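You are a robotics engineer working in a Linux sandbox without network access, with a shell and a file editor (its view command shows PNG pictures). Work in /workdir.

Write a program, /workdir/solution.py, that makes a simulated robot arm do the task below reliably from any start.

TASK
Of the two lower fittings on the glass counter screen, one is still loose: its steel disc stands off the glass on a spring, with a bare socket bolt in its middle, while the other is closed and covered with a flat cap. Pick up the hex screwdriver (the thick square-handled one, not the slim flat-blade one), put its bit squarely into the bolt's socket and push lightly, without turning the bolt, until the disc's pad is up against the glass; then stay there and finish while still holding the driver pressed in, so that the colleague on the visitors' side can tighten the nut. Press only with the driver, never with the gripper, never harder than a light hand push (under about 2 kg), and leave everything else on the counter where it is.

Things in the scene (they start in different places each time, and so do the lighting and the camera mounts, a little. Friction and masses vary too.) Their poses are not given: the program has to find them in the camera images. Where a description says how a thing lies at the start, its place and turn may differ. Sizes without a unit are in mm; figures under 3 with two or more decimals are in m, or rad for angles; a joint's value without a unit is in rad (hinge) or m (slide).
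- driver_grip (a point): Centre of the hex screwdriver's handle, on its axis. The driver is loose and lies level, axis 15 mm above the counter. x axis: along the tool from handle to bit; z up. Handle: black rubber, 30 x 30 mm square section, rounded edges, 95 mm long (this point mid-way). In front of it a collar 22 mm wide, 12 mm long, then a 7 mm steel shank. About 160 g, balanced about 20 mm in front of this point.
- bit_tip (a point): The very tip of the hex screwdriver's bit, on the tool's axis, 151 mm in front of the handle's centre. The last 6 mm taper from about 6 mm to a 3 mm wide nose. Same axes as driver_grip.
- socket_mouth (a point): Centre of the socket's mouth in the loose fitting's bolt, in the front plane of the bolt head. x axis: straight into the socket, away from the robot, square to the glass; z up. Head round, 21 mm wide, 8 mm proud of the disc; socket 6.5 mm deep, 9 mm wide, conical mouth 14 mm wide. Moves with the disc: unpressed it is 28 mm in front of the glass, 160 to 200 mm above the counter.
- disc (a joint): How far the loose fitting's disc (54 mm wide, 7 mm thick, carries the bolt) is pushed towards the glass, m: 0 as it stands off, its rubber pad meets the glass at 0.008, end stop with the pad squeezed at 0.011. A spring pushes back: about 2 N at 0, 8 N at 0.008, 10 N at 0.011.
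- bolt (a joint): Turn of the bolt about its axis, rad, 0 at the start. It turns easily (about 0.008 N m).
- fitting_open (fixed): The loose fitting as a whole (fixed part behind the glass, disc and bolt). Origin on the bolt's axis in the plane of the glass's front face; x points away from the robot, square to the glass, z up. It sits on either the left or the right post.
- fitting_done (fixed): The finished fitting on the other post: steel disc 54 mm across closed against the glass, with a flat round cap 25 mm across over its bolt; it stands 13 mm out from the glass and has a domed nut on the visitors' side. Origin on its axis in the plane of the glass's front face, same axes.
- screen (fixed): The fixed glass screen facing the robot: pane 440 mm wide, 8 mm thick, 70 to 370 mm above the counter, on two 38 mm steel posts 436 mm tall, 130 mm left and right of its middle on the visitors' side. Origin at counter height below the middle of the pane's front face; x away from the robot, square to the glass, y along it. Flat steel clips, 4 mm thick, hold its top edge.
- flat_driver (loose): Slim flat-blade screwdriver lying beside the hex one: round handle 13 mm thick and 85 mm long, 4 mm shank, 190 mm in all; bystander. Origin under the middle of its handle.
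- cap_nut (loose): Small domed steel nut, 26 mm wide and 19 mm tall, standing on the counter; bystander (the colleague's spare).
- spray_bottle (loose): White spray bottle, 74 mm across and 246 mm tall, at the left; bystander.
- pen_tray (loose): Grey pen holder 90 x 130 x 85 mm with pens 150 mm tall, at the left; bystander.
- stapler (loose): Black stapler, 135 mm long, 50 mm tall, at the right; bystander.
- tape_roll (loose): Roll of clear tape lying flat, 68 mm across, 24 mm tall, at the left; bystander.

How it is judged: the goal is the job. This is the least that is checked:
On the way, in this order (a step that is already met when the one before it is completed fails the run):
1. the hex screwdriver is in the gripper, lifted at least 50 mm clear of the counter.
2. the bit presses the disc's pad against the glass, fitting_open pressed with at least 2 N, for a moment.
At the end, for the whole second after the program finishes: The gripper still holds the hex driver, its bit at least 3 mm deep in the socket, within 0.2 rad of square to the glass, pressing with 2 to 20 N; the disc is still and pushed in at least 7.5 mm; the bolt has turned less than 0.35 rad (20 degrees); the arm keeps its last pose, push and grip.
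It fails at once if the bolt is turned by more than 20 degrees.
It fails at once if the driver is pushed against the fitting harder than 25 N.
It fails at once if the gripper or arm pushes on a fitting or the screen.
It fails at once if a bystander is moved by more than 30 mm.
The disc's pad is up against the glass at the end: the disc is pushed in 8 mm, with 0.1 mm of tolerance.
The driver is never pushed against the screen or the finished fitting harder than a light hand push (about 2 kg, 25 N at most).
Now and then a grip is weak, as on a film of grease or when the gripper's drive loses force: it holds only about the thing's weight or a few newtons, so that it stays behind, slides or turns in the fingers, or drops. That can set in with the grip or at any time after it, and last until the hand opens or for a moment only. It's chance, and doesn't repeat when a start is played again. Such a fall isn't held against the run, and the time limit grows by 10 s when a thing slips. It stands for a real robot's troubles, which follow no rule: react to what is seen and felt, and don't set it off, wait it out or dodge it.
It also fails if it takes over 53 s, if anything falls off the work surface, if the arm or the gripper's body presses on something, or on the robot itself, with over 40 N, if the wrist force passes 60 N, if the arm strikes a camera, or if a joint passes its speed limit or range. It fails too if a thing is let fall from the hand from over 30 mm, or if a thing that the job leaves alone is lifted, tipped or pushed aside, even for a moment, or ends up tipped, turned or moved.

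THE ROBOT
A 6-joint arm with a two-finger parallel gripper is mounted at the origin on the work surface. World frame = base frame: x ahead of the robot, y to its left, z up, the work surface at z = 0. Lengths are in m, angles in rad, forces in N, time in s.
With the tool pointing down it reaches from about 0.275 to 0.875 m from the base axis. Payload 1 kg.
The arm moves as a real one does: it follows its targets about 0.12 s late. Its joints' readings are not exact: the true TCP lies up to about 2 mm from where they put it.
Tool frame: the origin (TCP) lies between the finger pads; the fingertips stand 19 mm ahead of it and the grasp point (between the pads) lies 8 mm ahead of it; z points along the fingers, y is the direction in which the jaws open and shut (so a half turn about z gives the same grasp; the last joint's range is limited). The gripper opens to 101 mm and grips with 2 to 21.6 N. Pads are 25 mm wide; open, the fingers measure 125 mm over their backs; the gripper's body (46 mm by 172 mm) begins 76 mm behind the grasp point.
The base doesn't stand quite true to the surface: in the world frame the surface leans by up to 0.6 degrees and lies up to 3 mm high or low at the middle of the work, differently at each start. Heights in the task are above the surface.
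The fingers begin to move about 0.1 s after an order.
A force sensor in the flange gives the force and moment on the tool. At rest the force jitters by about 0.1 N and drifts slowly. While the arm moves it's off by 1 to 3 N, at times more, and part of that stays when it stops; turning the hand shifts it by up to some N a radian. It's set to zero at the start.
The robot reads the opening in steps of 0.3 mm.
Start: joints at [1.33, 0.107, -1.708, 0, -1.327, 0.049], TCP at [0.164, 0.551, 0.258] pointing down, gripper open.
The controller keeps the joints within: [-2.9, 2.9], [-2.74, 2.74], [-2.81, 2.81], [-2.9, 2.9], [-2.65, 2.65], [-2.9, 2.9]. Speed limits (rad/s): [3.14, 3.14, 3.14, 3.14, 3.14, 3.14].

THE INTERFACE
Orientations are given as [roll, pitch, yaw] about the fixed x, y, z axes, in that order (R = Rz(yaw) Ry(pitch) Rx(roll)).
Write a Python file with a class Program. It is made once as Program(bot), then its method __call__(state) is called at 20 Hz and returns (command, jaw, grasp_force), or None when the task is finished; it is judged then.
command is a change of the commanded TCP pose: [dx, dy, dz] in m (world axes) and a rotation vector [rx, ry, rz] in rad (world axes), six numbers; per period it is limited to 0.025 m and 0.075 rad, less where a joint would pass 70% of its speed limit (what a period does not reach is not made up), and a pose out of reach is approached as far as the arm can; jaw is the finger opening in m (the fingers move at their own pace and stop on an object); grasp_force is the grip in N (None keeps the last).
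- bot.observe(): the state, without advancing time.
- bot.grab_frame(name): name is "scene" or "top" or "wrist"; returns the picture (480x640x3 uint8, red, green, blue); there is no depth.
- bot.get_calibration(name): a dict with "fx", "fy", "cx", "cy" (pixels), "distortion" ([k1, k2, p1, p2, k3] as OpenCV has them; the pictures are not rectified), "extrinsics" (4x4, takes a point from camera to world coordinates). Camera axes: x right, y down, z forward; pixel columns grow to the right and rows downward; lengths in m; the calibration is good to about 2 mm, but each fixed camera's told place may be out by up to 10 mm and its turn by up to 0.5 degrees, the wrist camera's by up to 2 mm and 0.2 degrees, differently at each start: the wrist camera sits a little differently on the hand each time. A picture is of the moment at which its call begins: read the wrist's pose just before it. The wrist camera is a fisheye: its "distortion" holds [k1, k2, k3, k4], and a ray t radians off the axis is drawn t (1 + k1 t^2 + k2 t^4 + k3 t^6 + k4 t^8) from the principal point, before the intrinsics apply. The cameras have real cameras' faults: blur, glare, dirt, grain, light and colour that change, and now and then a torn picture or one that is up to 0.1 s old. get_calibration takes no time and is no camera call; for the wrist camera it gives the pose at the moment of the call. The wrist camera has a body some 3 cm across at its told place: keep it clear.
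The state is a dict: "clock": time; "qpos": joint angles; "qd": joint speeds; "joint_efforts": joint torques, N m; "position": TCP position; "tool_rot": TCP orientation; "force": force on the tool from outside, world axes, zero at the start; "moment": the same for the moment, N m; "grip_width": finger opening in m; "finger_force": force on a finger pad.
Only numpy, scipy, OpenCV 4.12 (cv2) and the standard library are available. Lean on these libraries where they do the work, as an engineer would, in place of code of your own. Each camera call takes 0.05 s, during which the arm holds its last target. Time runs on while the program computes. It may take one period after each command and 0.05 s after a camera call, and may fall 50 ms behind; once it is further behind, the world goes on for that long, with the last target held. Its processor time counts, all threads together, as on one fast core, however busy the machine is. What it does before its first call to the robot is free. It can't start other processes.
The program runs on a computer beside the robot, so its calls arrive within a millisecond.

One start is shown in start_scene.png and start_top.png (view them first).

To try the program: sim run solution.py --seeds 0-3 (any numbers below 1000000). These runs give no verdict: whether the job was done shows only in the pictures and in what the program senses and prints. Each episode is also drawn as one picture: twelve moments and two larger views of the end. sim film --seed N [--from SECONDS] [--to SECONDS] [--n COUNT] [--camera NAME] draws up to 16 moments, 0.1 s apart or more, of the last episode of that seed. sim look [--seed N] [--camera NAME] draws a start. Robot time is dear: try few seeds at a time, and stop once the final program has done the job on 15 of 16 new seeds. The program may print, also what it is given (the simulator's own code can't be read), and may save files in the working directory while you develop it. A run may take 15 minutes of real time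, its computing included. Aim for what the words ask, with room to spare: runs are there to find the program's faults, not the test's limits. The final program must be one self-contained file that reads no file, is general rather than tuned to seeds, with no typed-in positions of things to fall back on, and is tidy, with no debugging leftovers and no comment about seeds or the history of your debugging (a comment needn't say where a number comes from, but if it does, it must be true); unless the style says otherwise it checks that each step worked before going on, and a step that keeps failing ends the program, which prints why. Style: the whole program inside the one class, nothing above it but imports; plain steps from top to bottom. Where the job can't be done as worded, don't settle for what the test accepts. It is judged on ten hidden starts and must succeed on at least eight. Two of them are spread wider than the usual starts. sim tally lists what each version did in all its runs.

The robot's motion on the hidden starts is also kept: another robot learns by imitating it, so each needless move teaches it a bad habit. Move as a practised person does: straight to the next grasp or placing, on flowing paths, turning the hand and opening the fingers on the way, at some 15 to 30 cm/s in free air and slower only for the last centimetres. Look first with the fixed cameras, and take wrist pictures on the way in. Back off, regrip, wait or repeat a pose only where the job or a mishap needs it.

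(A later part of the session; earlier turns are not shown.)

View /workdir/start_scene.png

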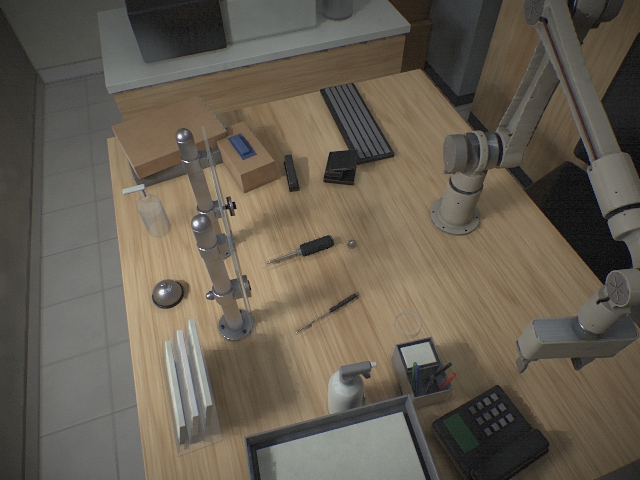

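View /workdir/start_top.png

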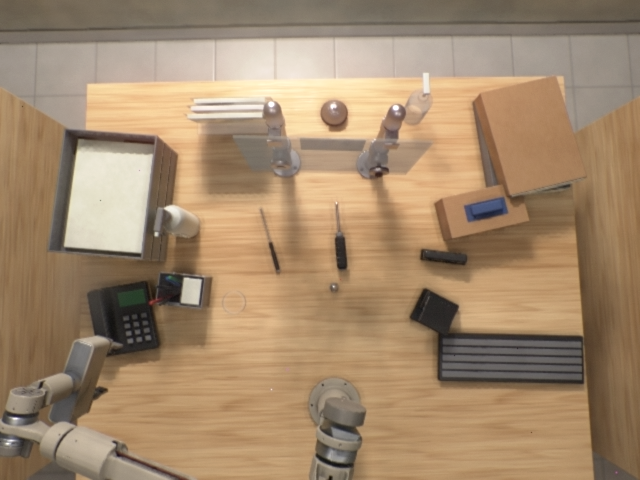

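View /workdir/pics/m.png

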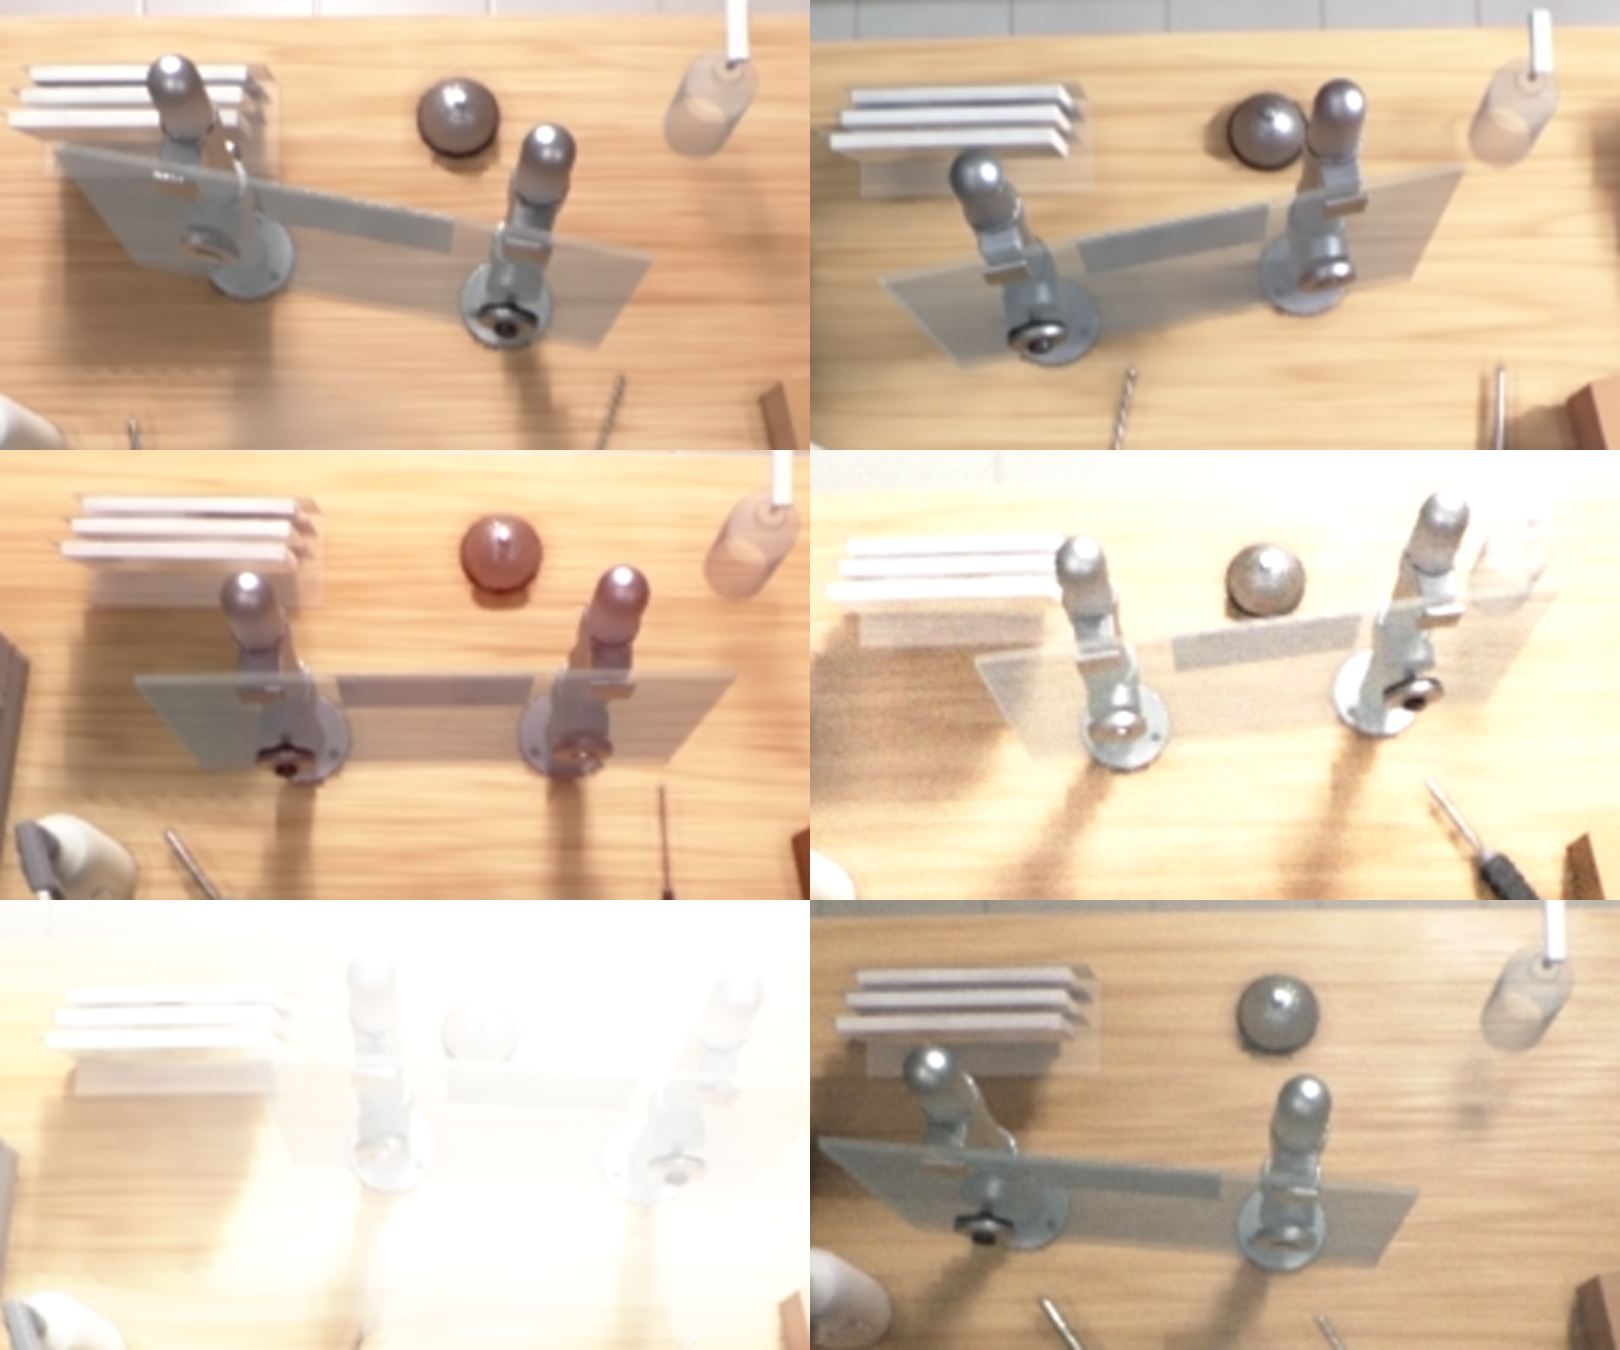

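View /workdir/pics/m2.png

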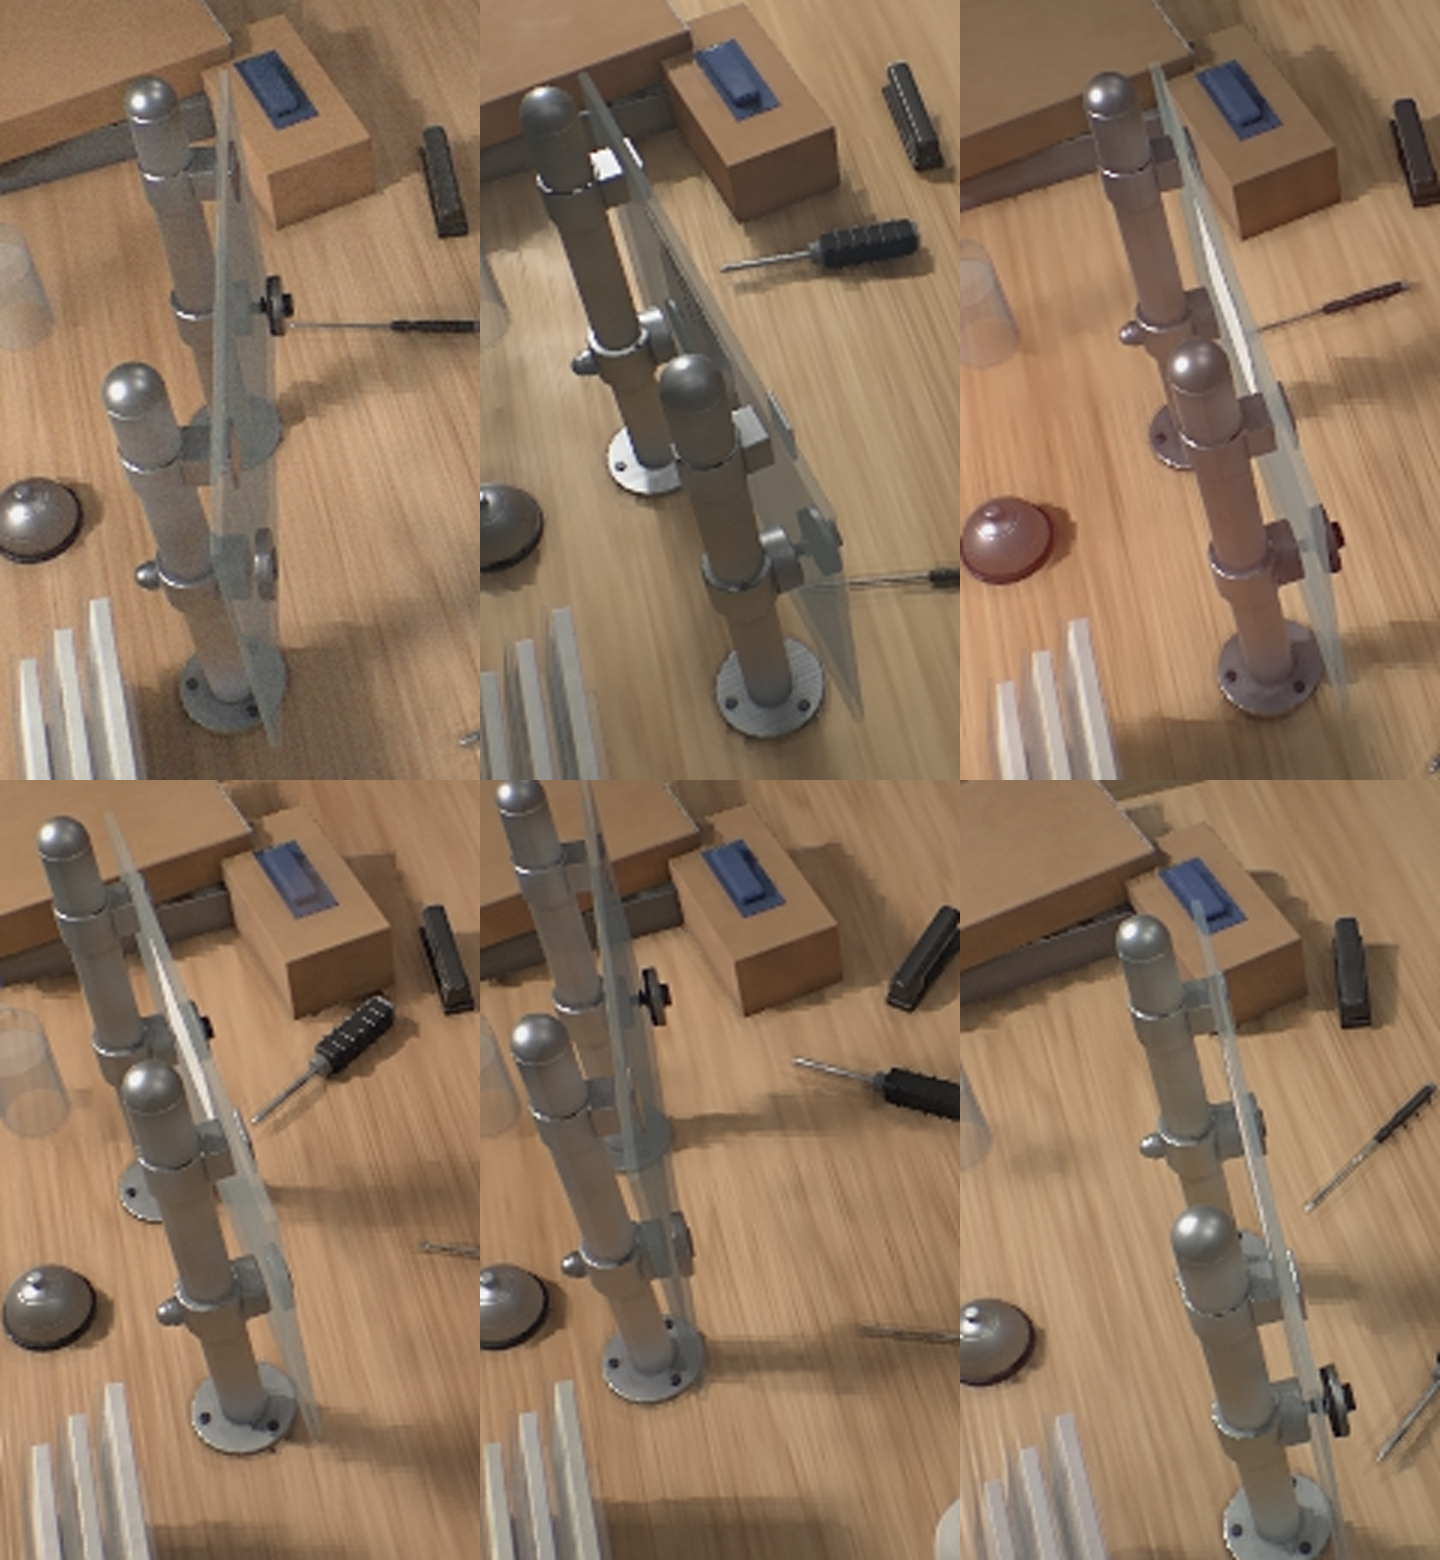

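```bash
cd /workdir; cat > p1.py <<'E'
import numpy as np, cv2, pickle, time
from types import SimpleNamespace as NS
cv2.setNumThreads(1)
np.set_printoptions(precision=3,suppress=True,linewidth=200)
def mkview(img,cal,fish=False):
    K=np.array([[cal['fx'],0,cal['cx']],[0,cal['fy'],cal['cy']],[0,0,1]])
    T=np.array(cal['extrinsics']);D=np.array(cal['distortion'],float)
    img=img.astype(np.float32)
    if not fish: img=cv2.undistort(img,K,D)
    return NS(img=img,K=K,D=D,fish=fish,R=T[:3,:3],p=T[:3,3])
def project(v,P):
    c=(P-v.p)@v.R
    if v.fish: return cv2.fisheye.distortPoints((c[...,:2]/np.maximum(c[...,2:],1e-4)).reshape(-1,1,2),v.K,v.D).reshape(P.shape[:-1]+(2,))
    return (c[...,:2]/c[...,2:])*v.K[[0,1],[0,1]]+v.K[:2,2]
def sample(img,uv):
    m=uv.astype(np.float32).reshape(len(uv),-1,2)
    return cv2.remap(img,m,None,cv2.INTER_LINEAR,borderMode=cv2.BORDER_REPLICATE).reshape(uv.shape[:-1]+img.shape[2:])
def load(i):
    d=pickle.load(open(f'd/s{i}.pkl','rb'))
    return [mkview(np.median(d[n],0),d[n+'_cal']) for n in ('top','scene')]
def driver_maps(v,xs,ys,yaws):
    res=xs[1]-xs[0]
    G=np.stack(np.meshgrid(xs,ys,[0.015],indexing='ij'),-1)[:,:,0]
    o=sample(v.img,project(v,G))
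    f=o[...,0]-0.5*o[...,2]
    bg=cv2.blur(cv2.morphologyEx(cv2.GaussianBlur(f,(0,0),1),cv2.MORPH_CLOSE,np.ones((25,25),'u1')),(9,9))
    return o,f,bg
if __name__=='__main__':
    xs=np.arange(.75,.18,-.003);ys=np.arange(.45,-.45,-.003)
    out=[]
    for i in (0,3,5,9,11,15):
        row=[]
        for v in load(i):
            o,f,bg=driver_maps(v,xs,ys,0)
            row+=[o[...,::-1],np.dstack([o[...,0]]*3),np.dstack([(o[...,0]-o[...,2])*2]*3)]
        out.append(np.hstack(row))
    cv2.imwrite('pics/m.png',np.vstack(out).clip(0,255))
E
python3 p1.py
```

View /workdir/pics/m.png

```text
[ WARN:0@0.416] global loadsave.cpp:1063 imwrite_ Unsupported depth image for selected encoder is fallbacked to CV_8U.
```

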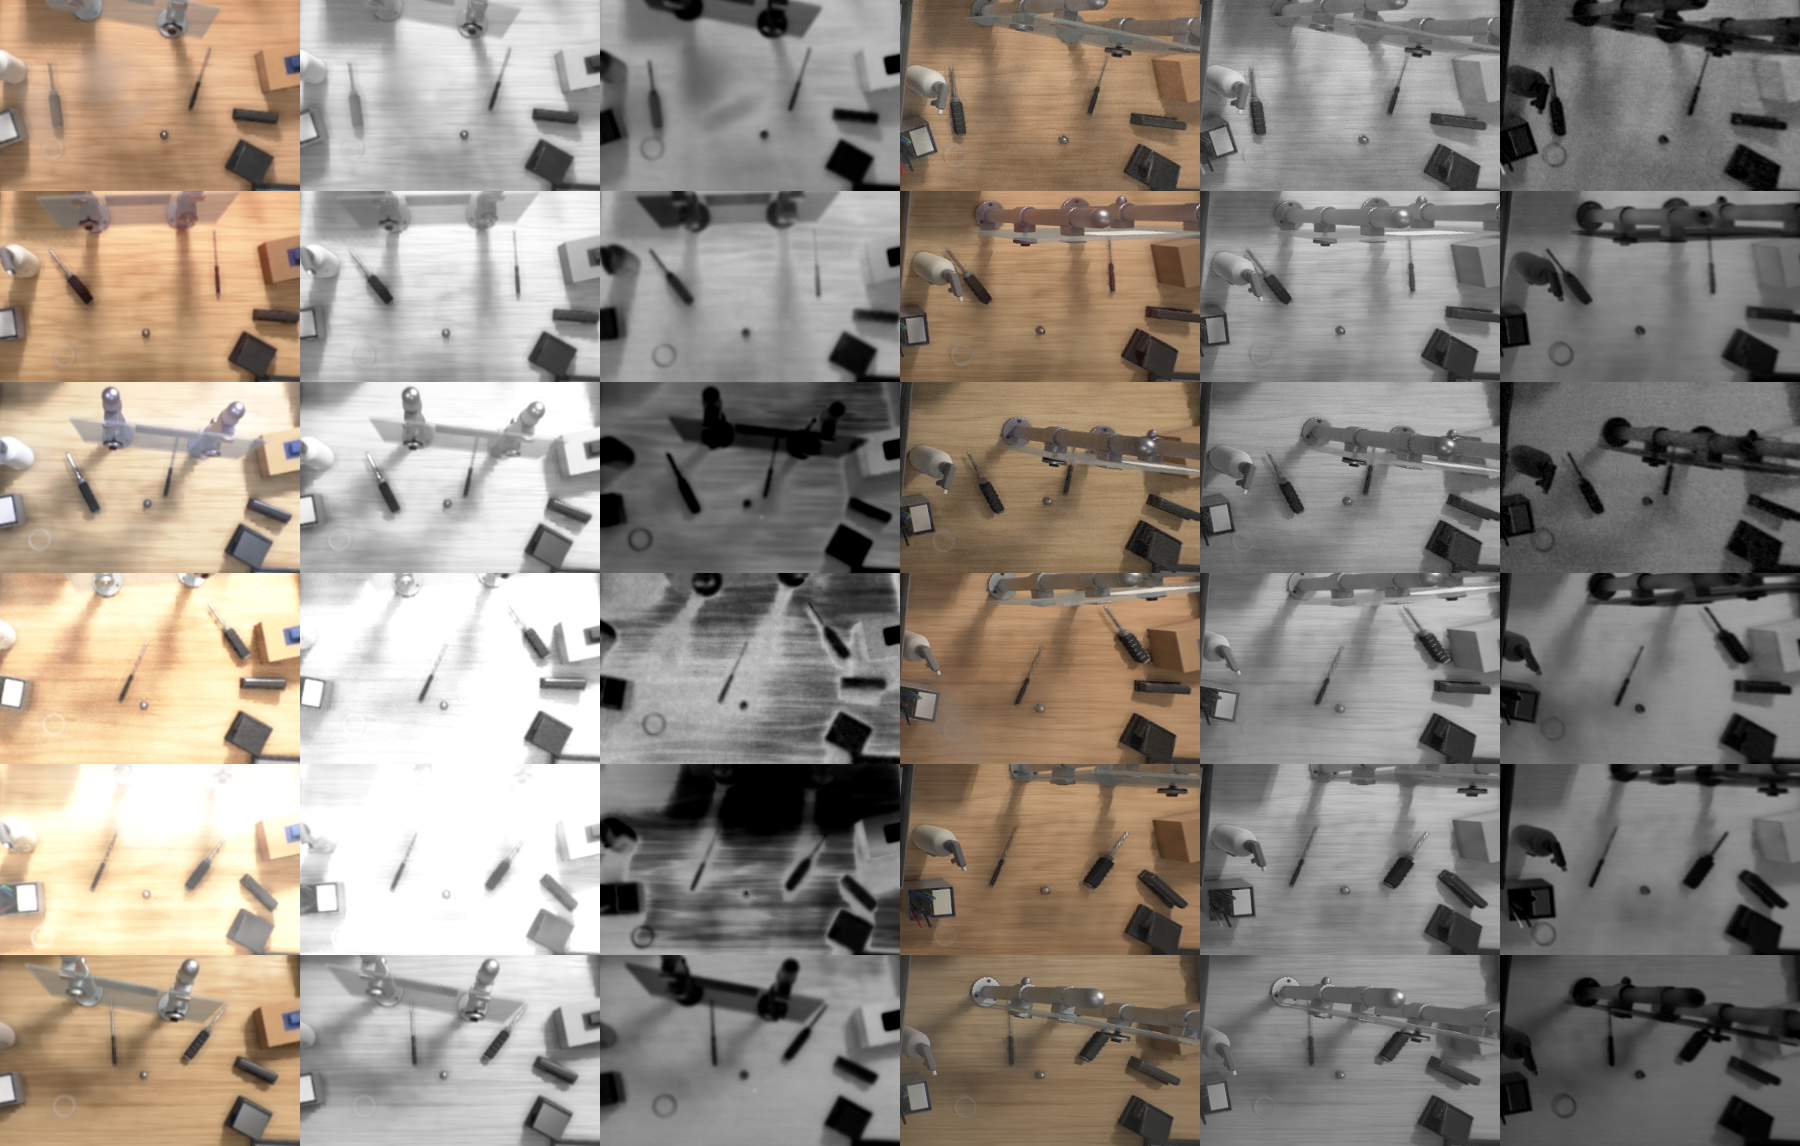

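```bash
cd /workdir; cat > p2.py <<'E'
from p1 import *
from scipy import ndimage
def place(poses,pts):
    c,s=np.cos(poses[:,2:3]),np.sin(poses[:,2:3])
    return np.stack([poses[:,:1]+c*pts[:,0]-s*pts[:,1],poses[:,1:2]+s*pts[:,0]+c*pts[:,1]],-1)
def grid(*ax): return np.stack(np.meshgrid(*ax,indexing='ij'),-1).reshape(-1,len(ax))
H_in=grid(np.linspace(-.039,.039,7),[-.0105,0,.0105])
H_out=np.vstack([grid(np.linspace(-.04,.04,6),[-.03,.03]),grid([-.065],[-.012,-.004,.004,.012]),grid([.072],[-.018,-.013,.013,.018])])
S_in=grid(np.linspace(.072,.14,8),[0]);S_out=grid(np.linspace(.072,.14,8),[-.011,.011])
PTS=np.vstack([H_in,H_out,S_in,S_out]).astype('f4')
def dscore(flat,org,res,poses):
    uv=(place(poses.astype('f4'),PTS)-org)[...,::-1]/res
    s=np.concatenate([sample(flat,uv[i:i+30000]) for i in range(0,len(uv),30000)])
    a,b,c,d=np.split(s,np.cumsum([len(H_in),len(H_out),len(S_in)]),1)
    con=b.mean(1)-a.mean(1)
    h=con/np.sqrt(con**2+4*a.var(1)+2*b.var(1)+25)
    r=np.minimum(d[:,0::2],d[:,1::2])-c
    sh=np.tanh(r/(.15*np.abs(con[:,None])+2)).mean(1)
    return h+.4*sh,h,sh
def find_driver(v):
    res=.003;org=np.array([.15,-.5],'f4')
    xs=np.arange(.15,.8,res);ys=np.arange(-.5,.5,res)
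    o=sample(v.img,project(v,grid(xs,ys,[.015]).reshape(len(xs),len(ys),3)))
    f=cv2.GaussianBlur(o[...,0]-.6*o[...,2],(0,0),.6)
    blob=cv2.GaussianBlur(f,(0,0),14)-cv2.GaussianBlur(f,(0,0),6)
    pk=np.argwhere((blob==cv2.dilate(blob,np.ones((5,5),'u1')))&(blob>0))
    pk=pk[np.argsort(-blob[tuple(pk.T)])[:40]]
    out=[]
    g1=grid(*[np.arange(-.016,.017,.008)]*2,np.arange(-np.pi,np.pi,np.pi/16))
    for p in pk:
        P=g1+np.r_[org+p*res,0]
        s,h,_=dscore(f,org,res,P)
        out.append((h.max(),P[h.argmax()]))
    out.sort(key=lambda a:-a[0]);fin=[]
    for _,p in out[:8]:
      for flip in (0,np.pi):
        q=p+[0,0,flip]
        for k in (1,.4):
            P=q+grid(*[np.linspace(-.009,.009,7)*k]*2,np.linspace(-.24,.24,13)*k)
            s,h,sh=dscore(f,org,res,P);j=s.argmax();q=P[j]
        q[2]=(q[2]+np.pi)%(2*np.pi)-np.pi
        fin.append(np.r_[q,s[j],h[j],sh[j]])
    fin=np.array(fin);return fin[np.argsort(-fin[:,3])]
if __name__=='__main__':
  for i in range(16):
    for v in load(i):
        t=time.time();r=find_driver(v)
        o=r[np.hypot(*(r[:,:2]-r[0,:2]).T)>.04][0]
        print(i,r[0],o,round(time.time()-t,2))
E
python3 p2.py
```

```text
0 [0.411 0.282 0.132 1.354 0.955 0.999] [ 0.697 -0.482  0.14   1.168  0.795  0.931] 0.08
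0 [0.39  0.277 0.156 1.313 0.981 0.831] [ 0.387 -0.287 -1.687  0.988  0.848  0.349] 0.08
1 [ 0.468 -0.22  -0.076  1.235  0.917  0.795] [ 0.465  0.172 -0.22   1.141  0.748  0.983] 0.08
1 [ 0.485 -0.223 -0.08   1.217  0.851  0.916] [ 0.376 -0.347 -1.663  1.177  0.89   0.717] 0.09
2 [ 0.486  0.103 -0.14   1.33   0.968  0.905] [ 0.454 -0.186  0.016  1.064  0.763  0.751] 0.09
2 [ 0.482  0.121 -0.196  1.301  0.938  0.908] [ 0.445  0.476 -0.096  1.139  0.84   0.747] 0.08
3 [0.45  0.208 0.669 1.33  0.948 0.955] [ 0.471 -0.105  0.04   1.084  0.722  0.904] 0.08
3 [0.459 0.222 0.645 1.334 0.937 0.992] [ 0.383 -0.33  -1.703  1.066  0.774  0.729] 0.08
4 [ 0.418  0.105 -0.064  1.349  0.955  0.983] [ 0.4   -0.339  1.35   0.978  0.87   0.271] 0.08
4 [ 0.42   0.106 -0.064  1.369  0.981  0.969] [ 0.428  0.462 -0.016  1.088  0.844  0.611] 0.08
5 [0.414 0.189 0.473 1.205 0.922 0.709] [ 0.562 -0.158  1.567  0.94   0.731  0.523] 0.08
5 [0.411 0.184 0.453 1.318 0.935 0.959] [ 0.47  -0.501 -1.571  1.096  0.756  0.848] 0.08
6 [ 0.438 -0.215  0.132  1.338  0.98   0.894] [ 0.455  0.138 -0.565  1.193  0.806  0.966] 0.08
6 [ 0.45  -0.208  0.132  1.364  0.982  0.955] [0.763 0.47  1.518 1.157 0.777 0.949] 0.08
7 [ 0.522 -0.009  0.457  1.323  0.964  0.897] [ 0.296 -0.147  1.494  1.017  0.796  0.553] 0.08
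7 [0.516 0.004 0.393 1.336 0.968 0.92 ] [ 0.39  -0.33  -2.236  0.947  0.838  0.272] 0.08
8 [0.409 0.179 0.393 1.359 0.97  0.974] [ 0.394 -0.345  1.278  0.984  0.89   0.234] 0.08
8 [0.418 0.184 0.377 1.363 0.985 0.943] [ 0.441  0.46  -0.092  1.076  0.859  0.542] 0.08
9 [ 0.537 -0.257  0.589  1.183  0.982  0.504] [ 0.567 -0.448 -1.574  1.075  0.832  0.607] 0.08
9 [ 0.525 -0.246  0.601  1.276  0.879  0.99 ] [0.714 0.446 3.038 1.186 0.834 0.88 ] 0.08
10 [0.426 0.131 0.353 1.363 0.97  0.984] [ 0.684 -0.482  0.172  1.125  0.744  0.952] 0.08
10 [0.431 0.141 0.337 1.376 0.987 0.972] [ 0.377 -0.304 -1.867  1.104  0.862  0.605] 0.08
11 [ 0.414 -0.139 -0.613  1.214  0.98   0.587] [ 0.329  0.124 -1.59   1.09   0.716  0.933] 0.08
11 [ 0.429 -0.142 -0.629  1.363  0.985  0.946] [ 0.432  0.46  -0.076  1.176  0.846  0.825] 0.08
12 [0.382 0.21  0.809 1.19  0.952 0.594] [ 0.556 -0.46  -1.574  1.135  0.802  0.831] 0.08
12 [ 0.525 -0.527 -1.571  1.169  0.804  0.911] [0.382 0.202 0.809 1.078 0.947 0.33 ] 0.08
13 [0.459 0.138 0.645 1.292 0.955 0.84 ] [ 0.753 -0.031  0.028  1.123  0.723  0.999] 0.08
13 [0.453 0.138 0.589 1.347 0.963 0.961] [0.713 0.439 3.025 1.165 0.834 0.828] 0.08
14 [ 0.412  0.144 -0.292  1.335  0.958  0.942] [ 0.539  0.163 -0.497  0.983  0.702  0.703] 0.08
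14 [ 0.417  0.154 -0.332  1.342  0.971  0.93 ] [0.715 0.45  2.961 1.118 0.807 0.778] 0.08
15 [ 0.474 -0.133 -0.645  1.291  0.961  0.824] [ 0.404 -0.308 -1.923  0.968  0.901  0.169] 0.08
15 [ 0.404 -0.292 -1.907  1.076  0.877  0.496] [ 0.479 -0.127 -0.749  0.997  0.943  0.133] 0.08
```

```bash
cd /workdir; cat > p3.py <<'E'
from p2 import *
def grads(v):
    im=cv2.GaussianBlur(v.img,(0,0),.9)
    f=np.dstack([im.mean(2)*.6,im[...,0]-im[...,2]])
    g=np.dstack([cv2.Sobel(f,-1,1,0,scale=1/8),cv2.Sobel(f,-1,0,1,scale=1/8)])
    n=np.sqrt((g**2).sum(2))
    return g/(n+.5*cv2.blur(n,(31,31))+.3)[...,None]
def escore(v,P,Tn):
    a=project(v,P);t=project(v,P+.002*Tn)-a
    t/=np.linalg.norm(t,axis=-1,keepdims=True)+1e-9
    g=sample(v.g,a)
    across=(g[...,:2]*t[...,1:]-g[...,2:]*t[...,:1]);along=(g[...,:2]*t[...,:1]+g[...,2:]*t[...,1:])
    return (across**2-along**2).sum(-1)
def post(v,xy,rf=.042,zf=.004):
    # xy (N,2)
    b=np.c_[xy,np.zeros(len(xy))][:,None].astype('f4')
    up=np.array([0,0,1],'f4')
    ray=b+up*.417-v.p.astype('f4');ray/=np.linalg.norm(ray,axis=-1,keepdims=True)
    side=np.cross(ray,up);side/=np.linalg.norm(side,axis=-1,keepdims=True)
    far=np.cross(side,ray)
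    z=np.linspace(.05,.41,9)[:,None].astype('f4')
    a=np.linspace(0,np.pi,9)[:,None].astype('f4')
    c=np.linspace(0,2*np.pi,16,endpoint=False)[:,None].astype('f4')
    ring=np.c_[np.cos(c),np.sin(c),0*c]
    P=np.concatenate([b+up*z+.019*side,b+up*z-.019*side,b+up*.417+.019*(np.cos(a)*side+np.sin(a)*far),b+rf*ring+up*zf],1)
    T=np.concatenate([0*b+up+0*z,0*b+up+0*z,-np.sin(a)*side+np.cos(a)*far,0*b+np.cross(up,ring)],1)
    return P,T
def find_posts(views):
    xs=np.arange(.5,.88,.004);ys=np.arange(-.32,.32,.004)
    M=[]
    for v in views:
        v.g=grads(v)
        M.append(escore(v,*post(v,grid(xs,ys))).mean(1).reshape(len(xs),len(ys)))
    return xs,ys,M
if __name__=='__main__':
  out=[]
  for i in range(16):
    V=load(i);t=time.time();xs,ys,M=find_posts(V);print(time.time()-t,[m.max() for m in M])
    out.append(np.hstack([m[::-1,::-1]*600 for m in M]))
  cv2.imwrite('pics/m.png',np.vstack([np.hstack(out[i:i+4]) for i in range(0,16,4)]).clip(0,255).astype('u1'))
E
python3 p3.py
```

View /workdir/pics/m.png

```text
0.33495545387268066 [np.float64(0.39834585925701654), np.float64(0.37217244738733746)]
0.2669863700866699 [np.float64(0.33503420500070236), np.float64(0.33809356087265957)]
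0.2917613983154297 [np.float64(0.38813762748231095), np.float64(0.4812748759121115)]
0.32431864738464355 [np.float64(0.36063154180168194), np.float64(0.3606588494002667)]
0.2845282554626465 [np.float64(0.3864030205501034), np.float64(0.39495522348211665)]
0.2778666019439697 [np.float64(0.3531841856984132), np.float64(0.36825084423049986)]
0.2885582447052002 [np.float64(0.3278503160683192), np.float64(0.40843141537724986)]
0.27658677101135254 [np.float64(0.3965856578977605), np.float64(0.452543017239047)]
0.2788386344909668 [np.float64(0.36472152041486505), np.float64(0.3948366656315846)]
0.2804148197174072 [np.float64(0.38744320224428824), np.float64(0.40772661151933826)]
0.28005003929138184 [np.float64(0.34068315219110806), np.float64(0.4520963488167885)]
0.2706477642059326 [np.float64(0.16839738490928527), np.float64(0.4590515337089867)]
0.27085137367248535 [np.float64(0.3517723133433424), np.float64(0.391981561235046)]
0.2691633701324463 [np.float64(0.37467061118059725), np.float64(0.44029978616731774)]
0.26770591735839844 [np.float64(0.41073257958444237), np.float64(0.4287807725790419)]
0.2682459354400635 [np.float64(0.35544857031250754), np.float64(0.4567938517023209)]
```

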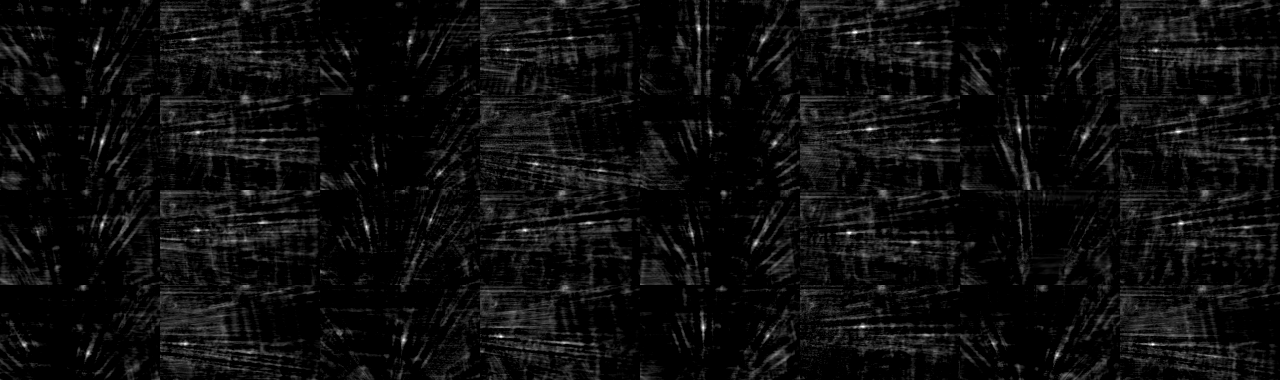

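```bash
cd /workdir; cat > p4.py <<'E'
from p3 import *
def pairs(xs,ys,M):
    yaws=np.arange(-.6,.6,.025);res=.004;out=[]
    for m in M:
        m=m.astype('f4');vol=[]
        for a in yaws:
            d=.13/res*np.array([np.cos(a),-np.sin(a)])
            vol.append(sum(cv2.warpAffine(m,np.array([[1,0,s*d[0]],[0,1,s*d[1]]]),m.shape[::-1]) for s in(1,-1)))
        out.append(np.array(vol))
    tot=sum(ndimage.maximum_filter(o,(3,7,7)) for o in out)+.1*sum(out)
    k=np.array(np.unravel_index(tot.argmax(),tot.shape));R=[]
    for o in out:
        lo=np.maximum(k-[2,4,4],0);s=o[lo[0]:k[0]+3,lo[1]:k[1]+5,lo[2]:k[2]+5]
        j=lo+np.unravel_index(s.argmax(),s.shape)
        R.append([xs[j[1]],ys[j[2]],yaws[j[0]],s.max()])
    return np.array(R)
def pane(pose,off):
    y=np.linspace(-.21,.21,16);z=np.linspace(.08,.36,8)
    L=np.vstack([grid([-off+.008],y,[.37]),grid([-off],y,[.07]),grid([-off+.004],[-.22,.22],z)])
    T=np.vstack([np.tile([0,1,0],(32,1)),np.tile([0,0,1],(16,1))])
    c,s=np.cos(pose[2]),np.sin(pose[2]);Rz=np.array([[c,-s,0],[s,c,0],[0,0,1]])
    return (L@Rz.T+[*pose[:2],0])[None],(T@Rz.T)[None]
if __name__=='__main__':
  offs=np.arange(.03,.09,.002);rfs=np.arange(.034,.056,.001);A=0;B=0;out=[];ALL=[]
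  for i in range(16):
    V=load(i);R=pairs(*find_posts(V));print(i,R[0],R[1]);ALL.append(R)
    a=[];b=[]
    for v,r in zip(V,R):
        xy=place(r[None,:3],np.array([[0,.13],[0,-.13]]))[0]
        a.append([escore(v,*pane(r,o)).mean() for o in offs])
        b.append([escore(v,*post(v,xy,rf)).mean() for rf in rfs])
    A=A+np.array(a);B=B+np.array(b)
  print(np.c_[offs,A.T/16]);print(np.c_[rfs,B.T/16]);pickle.dump(ALL,open('d/posts.pk','wb'))
E
python3 p4.py
```

```text
0 [ 0.712  0.06  -0.2    0.595] [ 0.696  0.056 -0.2    0.581]
1 [0.692 0.088 0.175 0.565] [0.704 0.08  0.175 0.579]
2 [ 0.74  -0.048 -0.175  0.68 ] [ 0.728 -0.028 -0.15   0.738]
3 [0.676 0.036 0.05  0.504] [0.68  0.044 0.025 0.597]
4 [ 0.708  0.036 -0.125  0.631] [ 0.712  0.036 -0.125  0.679]
5 [ 0.58  -0.036 -0.125  0.595] [ 0.588 -0.036 -0.1    0.612]
6 [ 0.708 -0.092 -0.175  0.617] [ 0.72  -0.088 -0.175  0.649]
7 [ 0.724 -0.048 -0.125  0.673] [ 0.716 -0.044 -0.125  0.71 ]
8 [0.724 0.04  0.1   0.544] [0.732 0.036 0.125 0.713]
9 [0.744 0.004 0.1   0.632] [0.732 0.008 0.125 0.703]
10 [ 0.684 -0.016 -0.15   0.623] [ 0.688 -0.008 -0.15   0.755]
11 [ 0.728 -0.056 -0.075  0.217] [ 0.736 -0.056 -0.05   0.666]
12 [ 0.62   0.092 -0.125  0.627] [ 0.624  0.088 -0.125  0.591]
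13 [ 0.676  0.112 -0.15   0.527] [ 0.66   0.108 -0.1    0.654]
14 [ 0.692 -0.064 -0.125  0.714] [ 0.696 -0.06  -0.125  0.647]
15 [ 0.62   0.056 -0.175  0.632] [ 0.616  0.06  -0.2    0.581]
[[ 0.03   0.073  0.028]
 [ 0.032  0.102  0.032]
 [ 0.034  0.139  0.043]
 [ 0.036  0.177  0.063]
 [ 0.038  0.218  0.083]
 [ 0.04   0.268  0.113]
 [ 0.042  0.329  0.161]
 [ 0.044  0.384  0.224]
 [ 0.046  0.418  0.284]
 [ 0.048  0.424  0.302]
 [ 0.05   0.409  0.284]
 [ 0.052  0.379  0.266]
 [ 0.054  0.337  0.27 ]
 [ 0.056  0.279  0.257]
 [ 0.058  0.213  0.222]
 [ 0.06   0.157  0.181]
 [ 0.062  0.118  0.141]
 [ 0.064  0.091  0.112]
 [ 0.066  0.07   0.097]
 [ 0.068  0.052  0.092]
 [ 0.07   0.04   0.088]
 [ 0.072  0.033  0.085]
 [ 0.074  0.028  0.088]
 [ 0.076  0.025  0.084]
 [ 0.078  0.018  0.071]
 [ 0.08   0.012  0.056]
 [ 0.082  0.002  0.048]
 [ 0.084 -0.006  0.04 ]
 [ 0.086 -0.012  0.04 ]
 [ 0.088 -0.011  0.038]]
[[0.034 0.218 0.229]
 [0.035 0.225 0.239]
 [0.036 0.234 0.252]
 [0.037 0.245 0.267]
 [0.038 0.258 0.285]
 [0.039 0.272 0.303]
 [0.04  0.286 0.319]
 [0.041 0.299 0.333]
 [0.042 0.31  0.345]
 [0.043 0.318 0.354]
 [0.044 0.324 0.359]
 [0.045 0.327 0.359]
 [0.046 0.327 0.356]
 [0.047 0.324 0.351]
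 [0.048 0.32  0.343]
 [0.049 0.315 0.333]
 [0.05  0.307 0.321]
 [0.051 0.299 0.309]
 [0.052 0.289 0.296]
 [0.053 0.279 0.283]
 [0.054 0.269 0.272]
 [0.055 0.259 0.262]]
```

```bash
cd /workdir; cat > p5.py <<'E'
from p4 import *
def frame(r):
    c,s=np.cos(r[2]),np.sin(r[2]);Rz=np.array([[c,-s,0],[s,c,0],[0,0,1]]);return Rz,np.r_[r[:2],0]-.048*Rz[:,0]
if __name__=='__main__':
  ALL=pickle.load(open('d/posts.pk','rb'));out=[]
  for i in range(16):
    V=load(i);row=[];sc=[]
    for v,r in zip(V,ALL[i]):
        Rz,o=frame(r);g=cv2.GaussianBlur(v.img.mean(2),(0,0),.8);d=[]
        for side in(.13,-.13):
            P=grid(np.linspace(-.03,-.018,4),side+np.linspace(-.008,.008,5),np.linspace(.155,.205,8))@Rz.T+o
            uv=project(v,P);a=sample(g,uv);c=uv.mean(0)
            patch=cv2.getRectSubPix(v.img,(40,40),tuple(c));row.append(cv2.resize(patch,(160,160),interpolation=cv2.INTER_CUBIC))
            d.append((a.min(),np.median(patch.mean(2))))
        sc.append(np.log((d[1][0]/d[1][1])/(d[0][0]/d[0][1])))
    print(i,np.array(sc));out.append(np.hstack(row))
  cv2.imwrite('pics/m.png',np.vstack([np.hstack(out[i:i+2]) for i in range(0,16,2)])[...,::-1].clip(0,255).astype('u1'))
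E
python3 p5.py
cat > ex1.py <<'E'
import numpy as np, pickle
from scipy.spatial.transform import Rotation as Rot
class Program:
    def __init__(s,bot): s.bot=bot; s.g=s.run(); s.log=[]; s.ims=[]
    def __call__(s,st):
        s.st=st
        r=next(s.g,None)
        s.log.append((st,s.p.copy(),s.R.as_matrix()))
        if r is None: pickle.dump((s.log,s.ims),open('d/ex1.pkl','wb'))
        return r
    def ori(s,yaw,t): return Rot.from_euler('xyz',[np.pi,-t,yaw])
    def shot(s,tag):
        st=s.bot.observe();c=s.bot.get_calibration('wrist');s.ims.append((tag,st,c,s.bot.grab_frame('wrist')))
    def go(s,p,R,T,tag=None,n=4):
        p0,R0=s.p.copy(),s.R;rv=(R*R0.inv()).as_rotvec();N=int(T/.05)
        for k in range(1,N+1):
            u=k/N;u=u*u*(3-2*u);q=p0+(p-p0)*u;Q=Rot.from_rotvec(rv*u)*R0
            c=np.r_[q-s.p,(Q*s.R.inv()).as_rotvec()];s.p,s.R=q,Q
            if tag and k%n==0: s.shot(tag)
            yield c,s.jaw,21.6
    def run(s):
        s.p=s.st['position'].copy();s.R=Rot.from_euler('xyz',s.st['tool_rot']);s.jaw=.06
        t=.52;yaw=-.064;g=np.array([.419+.02,.104,.02]);R=s.ori(yaw,t)
        yield from s.go(np.r_[g[:2]-[.04,0],.2],R,2.2,'fly',8)
        yield from s.go(g+[-.03,0,.06],R,1,'desc')
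        yield from s.go(s.p,R,.5);s.shot('hover')
        yield from s.go(g+s.p-s.st['position'],R,1,'desc2')
        yield from s.go(s.p,R,.5);s.shot('at')
        s.jaw=0
        yield from s.go(s.p,R,.8);s.shot('closed')
        a=-.125;n=np.array([np.cos(a),np.sin(a),0]);l=np.array([-n[1],n[0],0])
        m=np.array([.71,.036,.18])-.076*n-.13*l
        yield from s.go(s.p+[-.01,0,.08],R,.8,'lift',8)
        R=s.ori(a,t)
        yield from s.go(m-(.131+.08)*n,R,1.5,'carry')
        yield from s.go(s.p,R,.5);s.shot('stand')
        yield from s.go(m-(.131+.03)*n,R,1.5,'appr',6)
        yield from s.go(s.p,R,.5);s.shot('near')
E
sim run ex1.py --seeds 4
```

View /workdir/pics/m.png

```text
0 [-0.987 -1.267]
1 [ 0.415 -0.157]
2 [1.145 1.292]
3 [0.615 1.258]
4 [-1.214 -1.279]
5 [0.918 0.798]
6 [0.983 1.063]
7 [-0.935 -1.08 ]
8 [-1.249 -0.129]
9 [-0.959 -1.434]
10 [-1.062 -1.147]
11 [-0.046 -1.267]
12 [-0.994 -0.937]
13 [0.625 1.324]
14 [1.109 1.618]
15 [-1.251 -0.729]
seed 4: stopped at 5.51 s: the force at the wrist passed 60 N (5.51 s)
  peaks (forces smoothed over 0.04 s; joint_speed as a share of its limit): {'wrist_N': 61.7, 'joint_speed': 0.21}
seed 4 drawn, picture: /workdir/pics/film_17_4.png
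1 run
```

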